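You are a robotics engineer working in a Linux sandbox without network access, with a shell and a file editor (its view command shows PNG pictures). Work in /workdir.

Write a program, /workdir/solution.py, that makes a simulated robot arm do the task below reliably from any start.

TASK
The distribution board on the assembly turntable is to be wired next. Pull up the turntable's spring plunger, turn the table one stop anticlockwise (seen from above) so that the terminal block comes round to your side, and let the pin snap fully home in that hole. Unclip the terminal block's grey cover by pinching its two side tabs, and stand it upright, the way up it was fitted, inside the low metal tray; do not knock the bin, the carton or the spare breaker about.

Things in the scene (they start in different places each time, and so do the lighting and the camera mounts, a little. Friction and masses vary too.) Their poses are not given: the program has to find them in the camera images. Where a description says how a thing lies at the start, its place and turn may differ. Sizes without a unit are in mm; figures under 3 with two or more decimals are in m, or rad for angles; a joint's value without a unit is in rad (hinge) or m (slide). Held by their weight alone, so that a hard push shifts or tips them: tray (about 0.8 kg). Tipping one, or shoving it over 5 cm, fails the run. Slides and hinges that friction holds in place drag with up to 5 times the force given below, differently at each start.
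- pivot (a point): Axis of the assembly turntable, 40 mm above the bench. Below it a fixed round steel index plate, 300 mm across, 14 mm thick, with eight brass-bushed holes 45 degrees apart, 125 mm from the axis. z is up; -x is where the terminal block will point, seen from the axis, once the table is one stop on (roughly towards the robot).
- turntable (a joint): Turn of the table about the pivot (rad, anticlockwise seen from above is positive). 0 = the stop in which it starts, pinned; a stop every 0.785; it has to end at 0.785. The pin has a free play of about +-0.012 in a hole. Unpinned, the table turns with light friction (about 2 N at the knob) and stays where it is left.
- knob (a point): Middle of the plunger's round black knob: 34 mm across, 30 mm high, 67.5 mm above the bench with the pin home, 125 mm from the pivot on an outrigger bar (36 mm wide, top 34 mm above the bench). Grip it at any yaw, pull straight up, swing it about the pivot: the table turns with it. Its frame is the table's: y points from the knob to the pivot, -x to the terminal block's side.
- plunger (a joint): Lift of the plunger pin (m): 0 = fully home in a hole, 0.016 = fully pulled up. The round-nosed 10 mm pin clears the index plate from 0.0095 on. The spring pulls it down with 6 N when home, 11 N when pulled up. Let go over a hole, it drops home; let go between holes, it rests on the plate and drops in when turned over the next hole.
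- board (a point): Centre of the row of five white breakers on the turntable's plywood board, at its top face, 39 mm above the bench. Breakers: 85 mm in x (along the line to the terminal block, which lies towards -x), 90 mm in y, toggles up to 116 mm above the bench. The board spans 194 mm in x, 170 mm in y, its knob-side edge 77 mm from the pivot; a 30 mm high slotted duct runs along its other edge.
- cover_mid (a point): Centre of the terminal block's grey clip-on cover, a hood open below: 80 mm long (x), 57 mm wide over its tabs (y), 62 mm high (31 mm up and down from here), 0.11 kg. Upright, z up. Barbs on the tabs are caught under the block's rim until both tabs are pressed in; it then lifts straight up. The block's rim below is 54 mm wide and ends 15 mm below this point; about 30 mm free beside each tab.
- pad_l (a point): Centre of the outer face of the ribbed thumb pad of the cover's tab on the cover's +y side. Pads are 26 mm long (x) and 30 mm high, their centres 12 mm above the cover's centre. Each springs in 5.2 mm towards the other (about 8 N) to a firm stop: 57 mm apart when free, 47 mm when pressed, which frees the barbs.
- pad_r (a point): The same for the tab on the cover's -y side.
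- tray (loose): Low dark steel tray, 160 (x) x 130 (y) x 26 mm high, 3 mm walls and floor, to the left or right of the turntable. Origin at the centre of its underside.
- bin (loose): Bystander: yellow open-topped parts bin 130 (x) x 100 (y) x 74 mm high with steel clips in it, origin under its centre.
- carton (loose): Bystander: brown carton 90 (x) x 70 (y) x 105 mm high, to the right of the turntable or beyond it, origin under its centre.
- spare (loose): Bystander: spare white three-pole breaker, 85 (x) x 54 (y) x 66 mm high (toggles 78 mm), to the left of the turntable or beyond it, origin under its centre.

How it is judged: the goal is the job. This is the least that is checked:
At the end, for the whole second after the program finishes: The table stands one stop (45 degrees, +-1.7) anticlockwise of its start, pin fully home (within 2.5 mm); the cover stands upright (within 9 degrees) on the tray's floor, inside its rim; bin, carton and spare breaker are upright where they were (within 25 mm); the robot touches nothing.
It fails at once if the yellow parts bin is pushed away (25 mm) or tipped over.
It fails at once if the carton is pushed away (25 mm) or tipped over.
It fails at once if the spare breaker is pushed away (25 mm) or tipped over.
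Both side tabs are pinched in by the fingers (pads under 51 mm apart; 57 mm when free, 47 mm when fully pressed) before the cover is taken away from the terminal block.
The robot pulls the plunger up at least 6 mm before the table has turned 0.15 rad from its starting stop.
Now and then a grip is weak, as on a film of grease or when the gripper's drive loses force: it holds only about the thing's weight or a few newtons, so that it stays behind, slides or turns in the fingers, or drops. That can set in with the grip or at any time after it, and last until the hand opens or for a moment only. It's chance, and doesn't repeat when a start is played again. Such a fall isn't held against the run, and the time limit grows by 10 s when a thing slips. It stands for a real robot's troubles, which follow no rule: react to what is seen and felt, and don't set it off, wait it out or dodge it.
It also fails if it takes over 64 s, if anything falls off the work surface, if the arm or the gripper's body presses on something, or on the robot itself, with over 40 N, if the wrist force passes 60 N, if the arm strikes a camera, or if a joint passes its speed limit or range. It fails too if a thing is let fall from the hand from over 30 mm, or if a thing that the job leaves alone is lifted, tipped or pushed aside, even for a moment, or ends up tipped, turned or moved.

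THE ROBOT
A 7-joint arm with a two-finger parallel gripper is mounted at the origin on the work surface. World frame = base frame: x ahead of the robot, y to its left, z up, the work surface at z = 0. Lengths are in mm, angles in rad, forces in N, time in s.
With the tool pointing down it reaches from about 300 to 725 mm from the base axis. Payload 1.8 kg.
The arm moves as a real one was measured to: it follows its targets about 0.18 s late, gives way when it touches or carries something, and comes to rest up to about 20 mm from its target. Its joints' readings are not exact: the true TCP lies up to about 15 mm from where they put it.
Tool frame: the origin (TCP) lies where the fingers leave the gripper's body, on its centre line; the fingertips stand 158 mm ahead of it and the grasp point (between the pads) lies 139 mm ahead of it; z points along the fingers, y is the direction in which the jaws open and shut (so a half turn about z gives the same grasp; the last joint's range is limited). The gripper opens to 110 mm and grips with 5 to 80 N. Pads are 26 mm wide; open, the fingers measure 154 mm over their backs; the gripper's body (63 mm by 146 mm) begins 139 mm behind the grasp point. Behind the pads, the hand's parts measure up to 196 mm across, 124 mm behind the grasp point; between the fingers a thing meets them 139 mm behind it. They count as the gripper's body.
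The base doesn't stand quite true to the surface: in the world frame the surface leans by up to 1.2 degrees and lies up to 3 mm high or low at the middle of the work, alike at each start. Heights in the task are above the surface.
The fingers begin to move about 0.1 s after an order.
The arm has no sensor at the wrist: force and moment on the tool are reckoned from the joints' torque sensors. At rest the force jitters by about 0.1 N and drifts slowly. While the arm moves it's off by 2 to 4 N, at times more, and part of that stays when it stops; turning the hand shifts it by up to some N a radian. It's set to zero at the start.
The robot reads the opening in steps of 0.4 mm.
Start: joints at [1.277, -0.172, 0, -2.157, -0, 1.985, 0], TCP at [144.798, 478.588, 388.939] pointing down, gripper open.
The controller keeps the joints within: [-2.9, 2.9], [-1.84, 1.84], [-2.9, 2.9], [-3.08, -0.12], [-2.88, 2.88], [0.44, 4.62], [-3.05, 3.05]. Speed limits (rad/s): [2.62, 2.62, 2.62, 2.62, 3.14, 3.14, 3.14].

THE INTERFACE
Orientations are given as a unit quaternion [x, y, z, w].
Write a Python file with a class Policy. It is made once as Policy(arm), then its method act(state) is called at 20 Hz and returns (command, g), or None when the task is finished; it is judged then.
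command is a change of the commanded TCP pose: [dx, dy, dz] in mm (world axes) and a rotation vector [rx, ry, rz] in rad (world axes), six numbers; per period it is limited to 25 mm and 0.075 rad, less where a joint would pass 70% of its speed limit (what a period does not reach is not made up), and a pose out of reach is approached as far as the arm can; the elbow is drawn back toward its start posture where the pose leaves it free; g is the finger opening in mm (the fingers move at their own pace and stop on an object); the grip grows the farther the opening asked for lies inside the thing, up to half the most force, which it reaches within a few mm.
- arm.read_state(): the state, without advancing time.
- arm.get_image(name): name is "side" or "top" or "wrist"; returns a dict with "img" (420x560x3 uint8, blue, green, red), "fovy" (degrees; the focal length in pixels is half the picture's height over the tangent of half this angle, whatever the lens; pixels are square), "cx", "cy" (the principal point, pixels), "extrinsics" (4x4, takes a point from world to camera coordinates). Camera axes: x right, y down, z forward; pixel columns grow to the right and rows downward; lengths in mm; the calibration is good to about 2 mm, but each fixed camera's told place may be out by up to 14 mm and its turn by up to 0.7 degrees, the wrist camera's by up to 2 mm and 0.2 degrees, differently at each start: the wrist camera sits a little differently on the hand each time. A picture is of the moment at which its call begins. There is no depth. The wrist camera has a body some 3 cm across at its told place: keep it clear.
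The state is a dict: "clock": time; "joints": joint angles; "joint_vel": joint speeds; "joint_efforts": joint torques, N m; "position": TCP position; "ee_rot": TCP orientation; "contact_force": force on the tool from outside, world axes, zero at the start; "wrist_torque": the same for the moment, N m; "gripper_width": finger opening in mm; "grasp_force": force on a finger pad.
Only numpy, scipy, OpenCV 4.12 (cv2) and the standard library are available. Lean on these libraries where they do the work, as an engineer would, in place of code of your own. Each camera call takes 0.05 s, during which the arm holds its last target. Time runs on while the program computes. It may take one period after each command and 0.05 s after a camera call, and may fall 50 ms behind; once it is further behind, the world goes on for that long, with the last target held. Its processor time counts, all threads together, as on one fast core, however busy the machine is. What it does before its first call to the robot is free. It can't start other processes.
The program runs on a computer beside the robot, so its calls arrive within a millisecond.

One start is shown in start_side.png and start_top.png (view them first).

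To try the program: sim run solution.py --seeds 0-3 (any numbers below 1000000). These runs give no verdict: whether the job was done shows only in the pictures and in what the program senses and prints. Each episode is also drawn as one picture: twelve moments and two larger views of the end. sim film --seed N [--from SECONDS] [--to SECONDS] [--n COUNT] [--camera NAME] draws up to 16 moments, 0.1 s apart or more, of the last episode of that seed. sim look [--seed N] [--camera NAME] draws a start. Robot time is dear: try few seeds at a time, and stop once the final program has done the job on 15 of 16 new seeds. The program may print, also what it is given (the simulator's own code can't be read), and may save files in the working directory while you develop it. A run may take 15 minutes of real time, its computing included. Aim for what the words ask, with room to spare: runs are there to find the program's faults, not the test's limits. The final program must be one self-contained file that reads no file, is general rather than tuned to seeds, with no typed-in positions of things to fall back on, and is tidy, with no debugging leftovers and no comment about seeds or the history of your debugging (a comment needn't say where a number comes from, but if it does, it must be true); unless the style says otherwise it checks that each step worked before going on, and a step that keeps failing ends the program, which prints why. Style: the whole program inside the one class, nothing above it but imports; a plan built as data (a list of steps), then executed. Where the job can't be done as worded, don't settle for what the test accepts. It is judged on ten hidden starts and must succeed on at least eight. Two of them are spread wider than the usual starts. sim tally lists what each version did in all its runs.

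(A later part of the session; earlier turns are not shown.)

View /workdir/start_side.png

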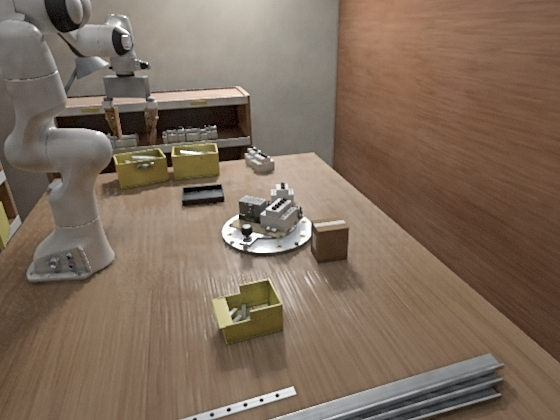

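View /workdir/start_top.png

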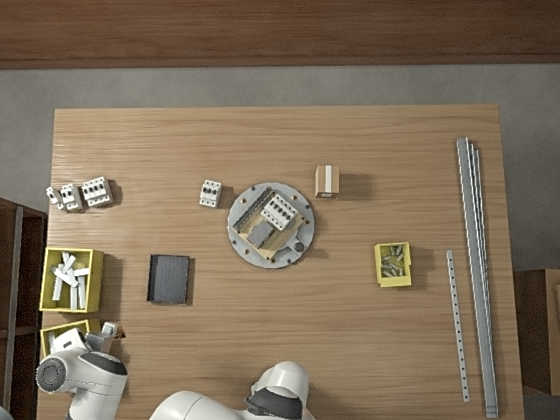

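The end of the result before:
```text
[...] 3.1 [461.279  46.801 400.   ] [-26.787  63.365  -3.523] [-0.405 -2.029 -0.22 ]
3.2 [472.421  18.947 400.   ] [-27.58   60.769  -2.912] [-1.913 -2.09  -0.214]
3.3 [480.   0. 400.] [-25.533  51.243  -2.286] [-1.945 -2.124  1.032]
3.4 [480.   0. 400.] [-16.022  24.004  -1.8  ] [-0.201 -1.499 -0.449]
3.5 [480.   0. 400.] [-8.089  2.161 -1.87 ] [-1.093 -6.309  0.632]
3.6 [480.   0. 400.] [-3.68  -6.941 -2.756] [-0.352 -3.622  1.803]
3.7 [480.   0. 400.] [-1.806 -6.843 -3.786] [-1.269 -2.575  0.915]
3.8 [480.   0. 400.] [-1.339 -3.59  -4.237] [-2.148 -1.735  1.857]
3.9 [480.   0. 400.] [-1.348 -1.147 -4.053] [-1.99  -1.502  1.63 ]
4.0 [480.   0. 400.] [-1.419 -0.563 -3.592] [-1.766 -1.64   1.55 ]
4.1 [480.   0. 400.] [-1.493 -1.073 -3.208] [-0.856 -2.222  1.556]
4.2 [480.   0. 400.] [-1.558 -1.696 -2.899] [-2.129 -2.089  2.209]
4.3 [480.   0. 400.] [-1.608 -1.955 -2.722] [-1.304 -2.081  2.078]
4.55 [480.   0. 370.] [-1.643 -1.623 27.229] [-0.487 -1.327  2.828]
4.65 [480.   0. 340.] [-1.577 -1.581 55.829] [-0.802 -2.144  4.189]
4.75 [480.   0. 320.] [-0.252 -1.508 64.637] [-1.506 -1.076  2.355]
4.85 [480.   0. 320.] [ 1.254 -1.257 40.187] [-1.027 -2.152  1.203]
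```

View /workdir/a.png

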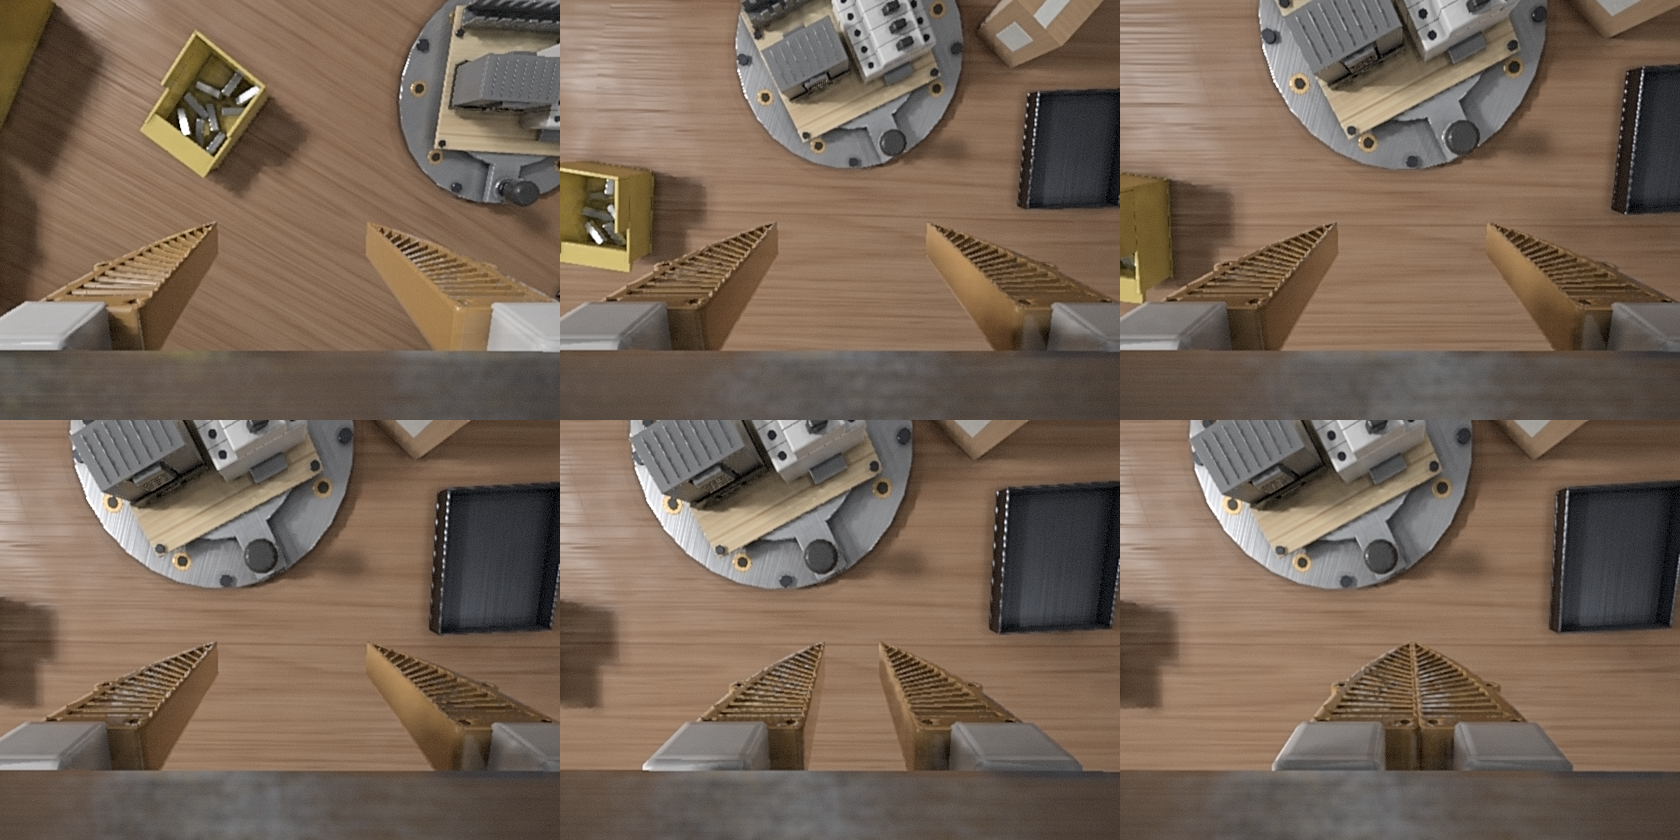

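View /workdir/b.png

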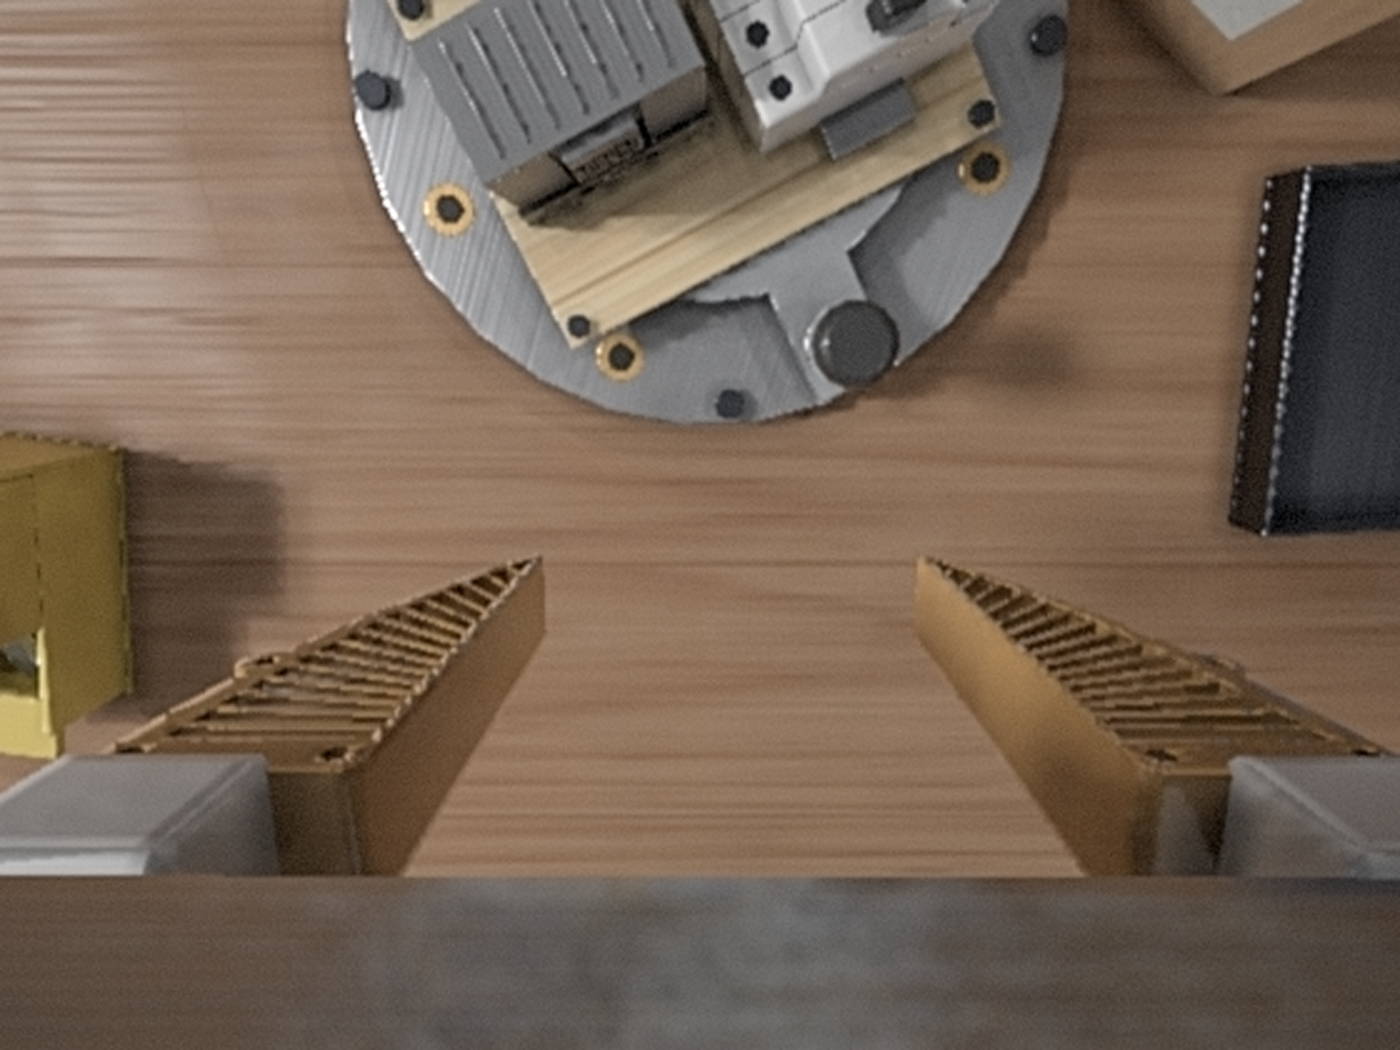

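```bash
cd /workdir; cat > snap.py <<'E'
import pickle, hashlib
class Policy:
    def __init__(s, arm): s.arm=arm
    def act(s,st):
        d={n:s.arm.get_image(n) for n in ('top','side','wrist')}
        k=hashlib.md5(d['top']['extrinsics'].tobytes()).hexdigest()[:6]
        pickle.dump(d,open(f'data/snap_{k}.pkl','wb')); print(k, st['joints'].round(4))
E
sim run snap.py --seeds 0-23 | grep -A2 '^seed.*ran' > snap.txt; sim run snap.py --seeds 0 | head; ls data | wc -l
python3 - <<'E'
import glob,pickle,cv2,numpy as np,os
fs=sorted(glob.glob('data/snap_*'),key=os.path.getmtime)
ims=[pickle.load(open(f,'rb'))['top']['img'][90:360,70:490] for f in fs]
cv2.imwrite('a.png',np.vstack([np.hstack(ims[i:i+4]) for i in range(0,24,4)]))
E
```

View /workdir/a.png

```text
seed 0: ran (1.45 s)
  peaks (forces smoothed over 0.04 s; joint_speed as a share of its limit): {'wrist_N': 0.06, 'joint_speed': 0.0}
  printed:
    c62055 [ 1.277  -0.1624 -0.     -2.1565  0.      1.9854  0.    ]
1 run
25
```

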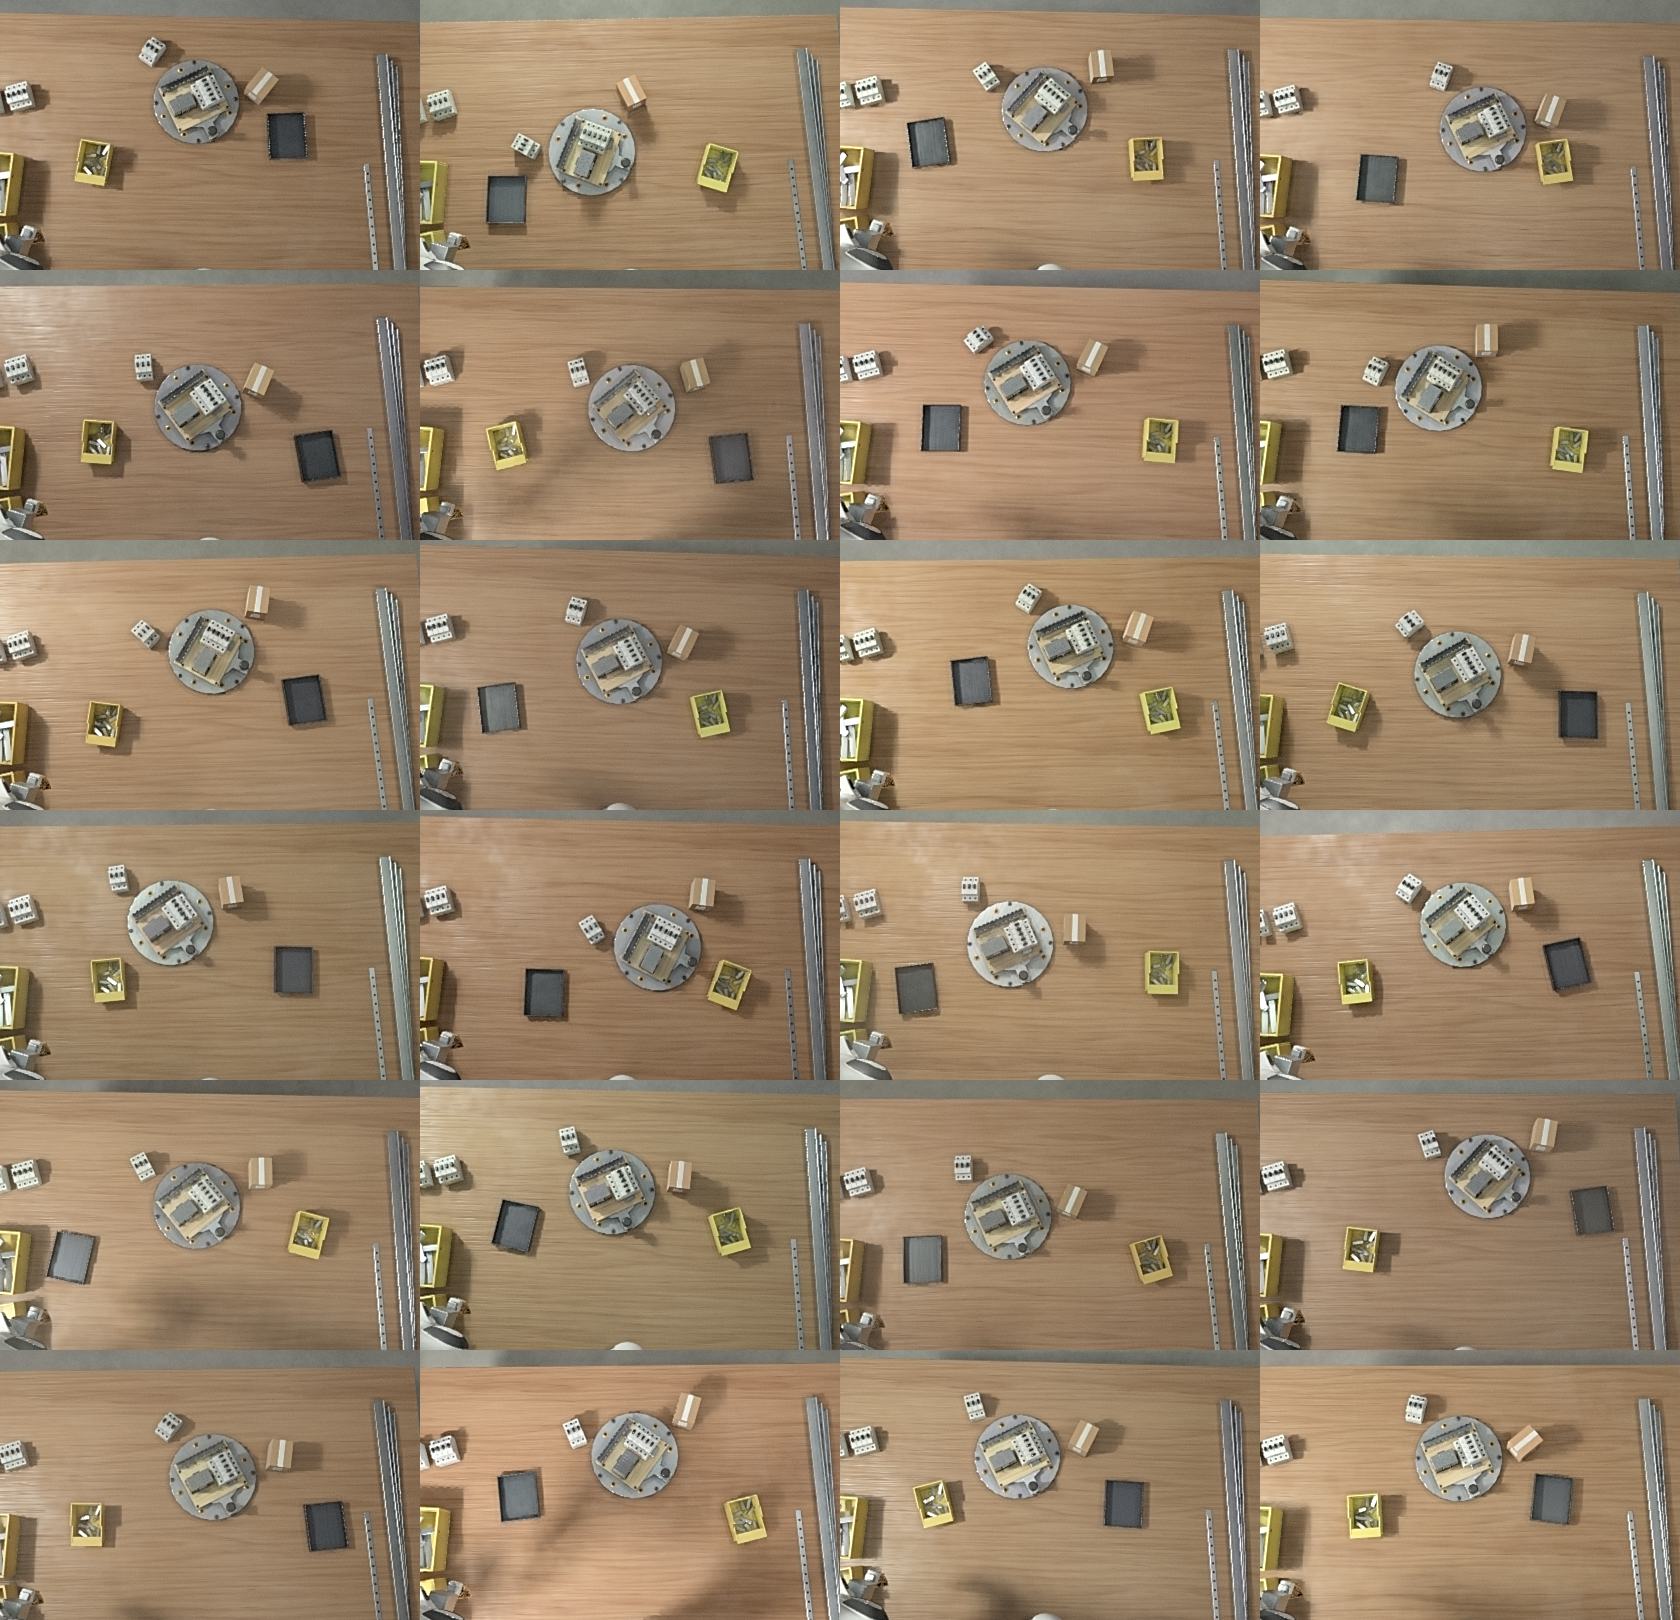

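```bash
cd /workdir; cat > top.py <<'E'
import glob,pickle,cv2,numpy as np,os,time
def K(im):
    f=im['img'].shape[0]/2/np.tan(np.radians(im['fovy'])/2)
    return np.array([[f,0,im['cx']],[0,f,im['cy']],[0,0,1]])
def plan(im,z,x0,y0,n,m,res):
    P=K(im)@np.array(im['extrinsics'])[:3]
    A=np.array([[res,0,x0],[0,res,y0],[0,0,z],[0,0,1]])
    return cv2.warpPerspective(im['img'],P@A,(n,m),flags=cv2.INTER_LINEAR|cv2.WARP_INVERSE_MAP,borderMode=cv2.BORDER_REPLICATE)
def coarse(im):
    res=4;x0,y0=200,-640
    p=plan(im,14,x0,y0,180,320,res).astype(np.float32)
    warm=(p[...,2]-p[...,0])/(p.sum(2)+30)
    grey=np.clip(1.5-2*warm/np.median(warm),0,1)
    yy,xx=np.mgrid[-45:46,-45:46]*res; r=np.hypot(xx,yy)
    a=((r>115)&(r<147)).astype(np.float32); b=((r>155)&(r<175)).astype(np.float32)
    s=cv2.filter2D(grey,-1,a/a.sum()-b/b.sum())
    _,v,_,l=cv2.minMaxLoc(s); piv=np.array([x0,y0])+res*np.array(l)
    val=p.mean(2); dark=grey*np.clip(2.6-2*val/np.median(val),0,1)
    cv2.circle(dark,l,int(155/res),0,-1)
    best=[]
    for ang in np.radians(np.arange(-90,90,10)):
        u=np.abs(xx*np.cos(ang)+yy*np.sin(ang)); w=np.abs(-xx*np.sin(ang)+yy*np.cos(ang))
        d=np.maximum(u-80,w-65)
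        a=(d<-3).astype(np.float32); b=((d>4)&(d<20)).astype(np.float32)
        s=cv2.filter2D(dark,-1,a/a.sum()-b/b.sum())
        _,v2,_,l2=cv2.minMaxLoc(s); best.append((v2,ang,l2))
    v2,ang,l2=max(best)
    return piv,v,np.array([x0,y0])+res*np.array(l2),ang,v2,grey
if __name__=='__main__':
    o=[]
    for f in sorted(glob.glob('data/snap_*'),key=os.path.getmtime):
        t=time.time(); r=coarse(pickle.load(open(f,'rb'))['top']); print(f,r[0],round(r[1],2),r[2],round(r[3],2),round(r[4],2),round(time.time()-t,3), int(np.hypot(*r[2])))
E
python3 top.py; paste - - - < snap.txt | head -3
```

```text
data/snap_f2cc80.pkl [672  16] 0.93 [ 556 -308] 0.0 0.98 0.089 635
data/snap_c6cebc.pkl [476 124] 0.95 [316 416] 0.0 0.98 0.075 522
data/snap_d53013.pkl [612  -4] 0.94 [484 396] 0.17 0.93 0.071 625
data/snap_3b0078.pkl [556 -60] 0.93 [384 296] 0.0 0.95 0.07 484
data/snap_646f8a.pkl [524   8] 0.95 [ 348 -396] 0.17 0.96 0.061 527
data/snap_97596a.pkl [536 -52] 0.95 [ 368 -396] 0.17 0.94 0.067 540
data/snap_c0b97e.pkl [620  64] 0.94 [452 352] 0.0 0.94 0.065 572
data/snap_f99e42.pkl [600  60] 0.96 [448 324] 0.0 0.95 0.066 552
data/snap_7e672c.pkl [640 -36] 0.94 [ 460 -352] 0.17 0.96 0.067 579
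data/snap_533c61.pkl [564   4] 0.94 [392 412] 0.17 0.73 0.067 568
data/snap_1007a1.pkl [628 -88] 0.95 [504 256] 0.17 0.94 0.067 565
data/snap_b9a3a0.pkl [544  16] 0.95 [ 404 -396] 0.0 0.96 0.064 565
data/snap_08be72.pkl [632 124] 0.95 [ 456 -308] 0.0 0.95 0.062 550
data/snap_1cc96b.pkl [ 516 -124] 0.95 [348 256] 0.0 0.96 0.063 432
data/snap_4f74fd.pkl [528 132] 0.95 [364 448] 0.17 0.91 0.066 577
data/snap_a1e6ee.pkl [620  -4] 0.94 [ 468 -364] 0.17 0.97 0.074 592
data/snap_45be1e.pkl [548  48] 0.93 [364 468] -0.17 0.56 0.071 592
data/snap_6e1248.pkl [604  56] 0.94 [476 384] -0.17 0.93 0.065 611
data/snap_ee6f15.pkl [552 120] 0.92 [404 408] 0.0 0.68 0.071 574
data/snap_b43e97.pkl [ 664 -124] 0.95 [ 540 -492] 0.17 0.89 0.07 730
data/snap_a0de11.pkl [596 -40] 0.93 [ 416 -428] 0.0 0.97 0.07 596
data/snap_2af18c.pkl [640 -36] 0.96 [500 360] 0.17 0.9 0.069 616
data/snap_5202f3.pkl [620  76] 0.95 [ 456 -296] 0.0 0.97 0.073 543
data/snap_c62055.pkl [640   0] 0.94 [ 492 -316] -0.17 0.97 0.071 584
seed 0: ran (1.45 s)	  peaks (forces smoothed over 0.04 s; joint_speed as a share of its limit): {'wrist_N': 0.06, 'joint_speed': 0.0}	  printed:
--	seed 1: ran (1.45 s)	  peaks (forces smoothed over 0.04 s; joint_speed as a share of its limit): {'wrist_N': 0.06, 'joint_speed': 0.0}
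  printed:	--	seed 2: ran (1.45 s)
```

```bash
cd /workdir; cat > probe2.py <<'E'
import numpy as np, cv2, pickle, hashlib
from scipy.spatial.transform import Rotation as R
E
sed -n '2,/^if __name__/p' top.py | sed '$d' >> probe2.py
cat >> probe2.py <<'E'
class Policy:
    def __init__(s, arm):
        s.arm=arm; s.g=s.run(); s.rec=[]; s.log=[]
    def snap(s,n):
        st=s.arm.read_state(); im=s.arm.get_image(n); s.rec.append((n,st,im)); return im
    def go(s,p,rot,g=110,v=15,w=14,k=0):
        while True:
            d=np.array(p)-s.p; r=(rot*s.r.inv()).as_rotvec()
            n=max(np.linalg.norm(d)/v,np.linalg.norm(r)/0.05,1)
            d/=n; r/=n; s.p=s.p+d; s.r=R.from_rotvec(r)*s.r
            yield np.r_[d,r],g
            if n==1: break
        for i in range(w): yield np.zeros(6),g
        for i in range(k):
            e=p-s.st['position']; er=(rot*R.from_quat(s.st['ee_rot']).inv()).as_rotvec()
            if i%2==0: print(i,e.round(1),(er*1000).round(1))
            d=.15*e; r=.15*er; s.p=s.p+d; s.r=R.from_rotvec(r)*s.r
            yield np.r_[d,r],g
    def run(s):
        st=s.arm.read_state()
        s.p=np.array(st['position'],float); s.r=R.from_quat(st['ee_rot'])
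        im=s.snap('top'); key=hashlib.md5(im['extrinsics'].tobytes()).hexdigest()[:6]
        piv,_,tray,*_=coarse(im); print(key,piv,tray)
        D=lambda a:R.from_euler('z',a)*R.from_euler('x',np.pi)
        u=lambda a:np.array([np.cos(a),np.sin(a)])
        for a,d,z,k in ((.6,100,420,0),(.8,125,330,30),(.8,200,300,0),(-.7,70,330,0),(-.7,170,320,0)):
            yield from s.go(np.r_[piv-d*u(a),z],D(a),k=k); s.snap('wrist')
        pickle.dump((s.rec,s.log),open(f'data/p2_{key}.pkl','wb'))
    def act(s,st):
        s.st=st
        r=next(s.g,None); s.log.append((st,s.p.copy())); return r
E
sim run probe2.py --seeds 0,1,3,5 2>&1 | head -90
python3 - <<'E'
import glob,pickle,cv2,numpy as np,os
fs=sorted(glob.glob('data/p2_*')); print(fs)
rows=[np.vstack([r[2]['img'][:350] for r in pickle.load(open(f,'rb'))[0][1:]]) for f in fs]
cv2.imwrite('a.png',np.hstack(rows))
E
```

View /workdir/a.png

```text
seed 0: ran (11.45 s)
  peaks (forces smoothed over 0.04 s; joint_speed as a share of its limit): {'wrist_N': 2.92, 'joint_speed': 0.4}
  printed:
    c62055 [640   0] [ 492 -316]
    0 [-0.6  0.1  5.8] [  7.5 -20.7   7.6]
    2 [-0.5  0.5  5.7] [  6.5 -20.4   8.4]
    4 [-0.7  0.8  5.4] [  5.7 -18.9   9. ]
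    6 [-1.1  0.9  4.3] [  5.1 -14.8   8.3]
    8 [-1.6  0.8  2.5] [ 4.2 -9.7  6.2]
    10 [-1.8  0.7  0.5] [ 3.2 -4.9  3.8]
    12 [-1.9  0.5 -1.4] [ 2.2 -1.2  1.7]
    14 [-1.9  0.4 -2.7] [1.4 1.3 0.1]
    16 [-1.9  0.4 -3.2] [ 0.7  2.4 -0.8]
    18 [-1.9  0.4 -3.1] [ 0.2  2.4 -1.2]
    20 [-1.7  0.3 -2.5] [-0.3  2.  -1.3]
    22 [-1.3  0.1 -1.5] [-0.9  1.3 -1.4]
    24 [-0.8  0.  -0.5] [-1.5  0.4 -1.4]
    26 [-0.4 -0.1  0.4] [-2.  -0.3 -1.5]
    28 [-0.2 -0.1  1. ] [-2.5 -0.7 -1.5]
seed 1: ran (10.75 s)
  peaks (forces smoothed over 0.04 s; joint_speed as a share of its limit): {'wrist_N': 3.22, 'joint_speed': 0.4}
  printed:
    c6cebc [476 124] [316 416]
    0 [0.1 0.3 2.5] [ 11.4 -17.6   9.6]
    2 [0.1 0.6 1.9] [ 11.  -16.8   9.3]
    4 [-0.1  0.7  1.2] [  9.3 -14.7   7.9]
    6 [-0.7  0.6  0.5] [  6.5 -11.    5.7]
    8 [-1.3  0.5 -0.3] [ 3.8 -7.2  3.5]
    10 [-1.7  0.3 -1. ] [ 1.6 -4.   1.7]
    12 [-2.   0.1 -1.5] [ 0.2 -1.8  0.3]
    14 [-1.9 -0.1 -1.6] [-0.6 -0.4 -0.5]
    16 [-1.6 -0.2 -1.2] [-0.9  0.1 -0.9]
    18 [-1.1 -0.2 -0.6] [-0.9 -0.  -1. ]
    20 [-0.6 -0.2  0. ] [-0.7 -0.4 -0.9]
    22 [-0.1 -0.2  0.4] [-0.6 -0.7 -0.7]
    24 [ 0.1 -0.1  0.6] [-0.5 -0.8 -0.5]
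    26 [ 0.3 -0.1  0.5] [-0.6 -0.7 -0.3]
    28 [ 0.3 -0.   0.3] [-0.6 -0.4 -0.1]
seed 3: ran (11.4 s)
  peaks (forces smoothed over 0.04 s; joint_speed as a share of its limit): {'wrist_N': 2.93, 'joint_speed': 0.41}
  printed:
    d53013 [612  -4] [484 396]
    0 [-0.3  0.3  5.6] [ 10.5 -22.1   8.2]
    2 [-0.2  0.8  5.6] [ 10.3 -21.9   9.3]
    4 [-0.4  1.   5.3] [  8.9 -20.1   9.2]
    6 [-0.9  0.9  4.2] [  6.3 -15.5   7.4]
    8 [-1.4  0.8  2.5] [ 3.5 -9.9  5. ]
    10 [-1.7  0.6  0.6] [ 1.1 -4.8  2.8]
    12 [-1.8  0.4 -1.2] [-0.5 -0.9  1. ]
    14 [-1.8  0.3 -2.5] [-1.3  1.7 -0.1]
    16 [-1.8  0.3 -3.1] [-1.5  2.8 -0.7]
    18 [-1.8  0.2 -3.1] [-1.3  2.8 -1. ]
    20 [-1.6  0.1 -2.9] [-1.2  2.3 -1.1]
    22 [-1.2  0.1 -2.2] [-1.1  1.6 -1.1]
    24 [-0.8 -0.  -1.2] [-1.1  0.8 -1.1]
    26 [-0.3 -0.  -0.3] [-1.  0. -1.]
    28 [ 0.  -0.1  0.4] [-0.9 -0.5 -0.9]
seed 5: ran (11.15 s)
  peaks (forces smoothed over 0.04 s; joint_speed as a share of its limit): {'wrist_N': 2.95, 'joint_speed': 0.4}
  printed:
    646f8a [524   8] [ 348 -396]
    0 [0.2 0.  3.5] [  7.8 -21.2   9.6]
    2 [0.3 0.3 2.9] [  7.1 -20.2   9.6]
    4 [0.2 0.6 2.2] [  5.7 -17.9   8.4]
    6 [-0.3  0.8  1.4] [  3.8 -13.6   6.2]
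    8 [-1.   0.8  0.6] [ 2.  -8.9  3.9]
    10 [-1.5  0.7 -0.1] [ 0.7 -4.9  1.9]
    12 [-1.9  0.6 -0.7] [-0.1 -2.2  0.5]
    14 [-2.   0.5 -1.3] [-0.5 -0.5 -0.4]
    16 [-2.   0.4 -1.6] [-0.6  0.3 -0.8]
    18 [-1.8  0.3 -1.7] [-0.6  0.8 -0.9]
    20 [-1.4  0.2 -1.3] [-0.6  0.7 -0.8]
    22 [-0.9  0.1 -0.7] [-0.6  0.3 -0.6]
    24 [-0.4 -0.  -0.1] [-0.7 -0.2 -0.4]
    26 [ 0.  -0.1  0.3] [-0.8 -0.5 -0.3]
    28 [ 0.3 -0.1  0.5] [-0.8 -0.5 -0.2]
seed 0 drawn, picture: /workdir/pics/film_30_0.png
seed 1 drawn, picture: /workdir/pics/film_30_1.png
seed 3 drawn, picture: /workdir/pics/film_30_3.png
seed 5 drawn, picture: /workdir/pics/film_30_5.png
4 run
['data/p2_646f8a.pkl', 'data/p2_c62055.pkl', 'data/p2_c6cebc.pkl', 'data/p2_d53013.pkl']
```

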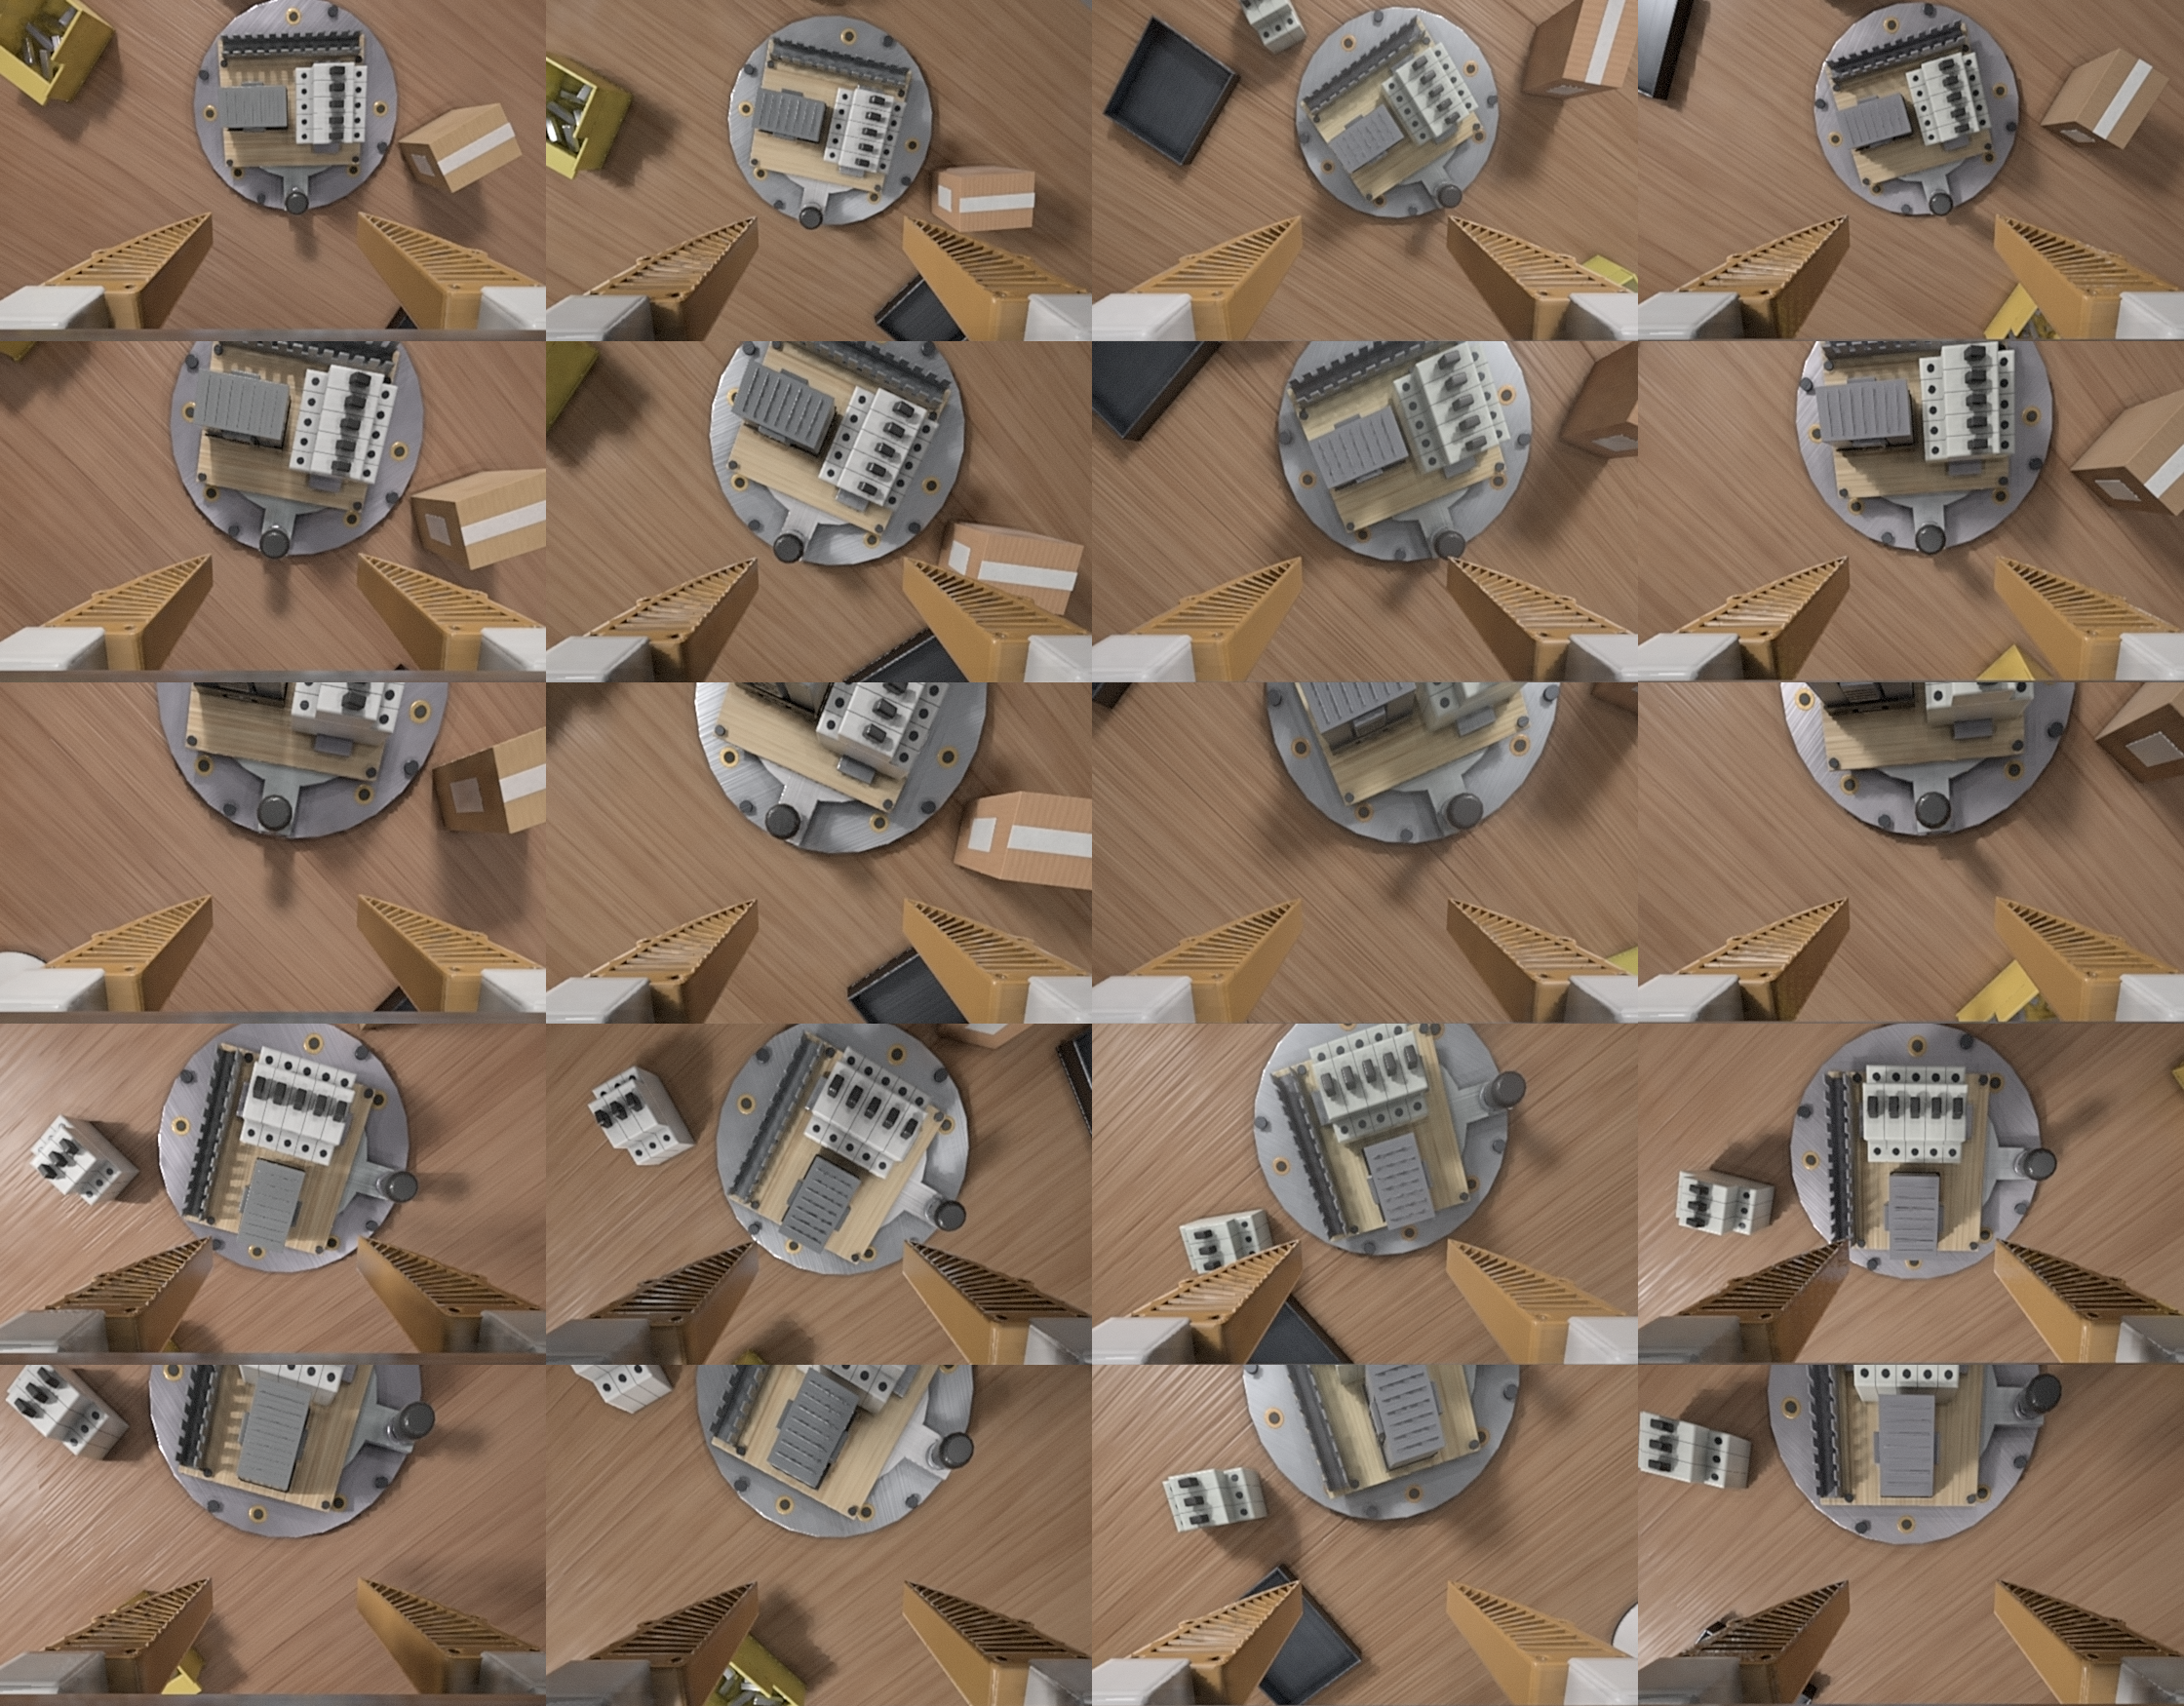

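```bash
cd /workdir; cat > dots.py <<'E'
import glob,pickle,cv2,numpy as np,time
from top import K
def dots(im):
    p=cv2.SimpleBlobDetector_Params()
    p.minThreshold,p.maxThreshold,p.thresholdStep=30,170,8
    p.minArea,p.maxArea=30,12000; p.minDistBetweenBlobs=4; p.minRepeatability=2
    p.filterByCircularity=True;p.minCircularity=.72;p.minInertiaRatio=.45;p.minConvexity=.88
    g=cv2.resize(cv2.GaussianBlur(im['img'][...,2],(0,0),.6),None,fx=2,fy=2,interpolation=cv2.INTER_LINEAR)
    k=cv2.SimpleBlobDetector_create(p).detect(g)
    return np.array([[(q.pt[0]-.5)/2,(q.pt[1]-.5)/2,q.size/2] for q in k])
if __name__=='__main__':
    cols=[]
    for f in sorted(glob.glob('data/p2_*'))[1:3]:
        rec=pickle.load(open(f,'rb'))[0]; o=[]
        for _,st,im in [rec[1],rec[2],rec[4]]:
            t=time.time(); d=dots(im); print(time.time()-t,len(d))
            v=cv2.resize(im['img'],None,fx=2.5,fy=2.5,interpolation=cv2.INTER_CUBIC)
            for x,y,s in d: cv2.circle(v,(int(x*2.5+1.25),int(y*2.5+1.25)),int(s*1.25),(0,0,255),1)
            o.append(v[:650,350:1150])
        cols.append(np.vstack(o))
    cv2.imwrite('a.png',np.hstack(cols))
E
python3 dots.py
```

View /workdir/a.png

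```text
0.02096247673034668 35
0.020916461944580078 32
0.01911020278930664 28
0.012237310409545898 33
0.012093067169189453 25
0.012644052505493164 34
```

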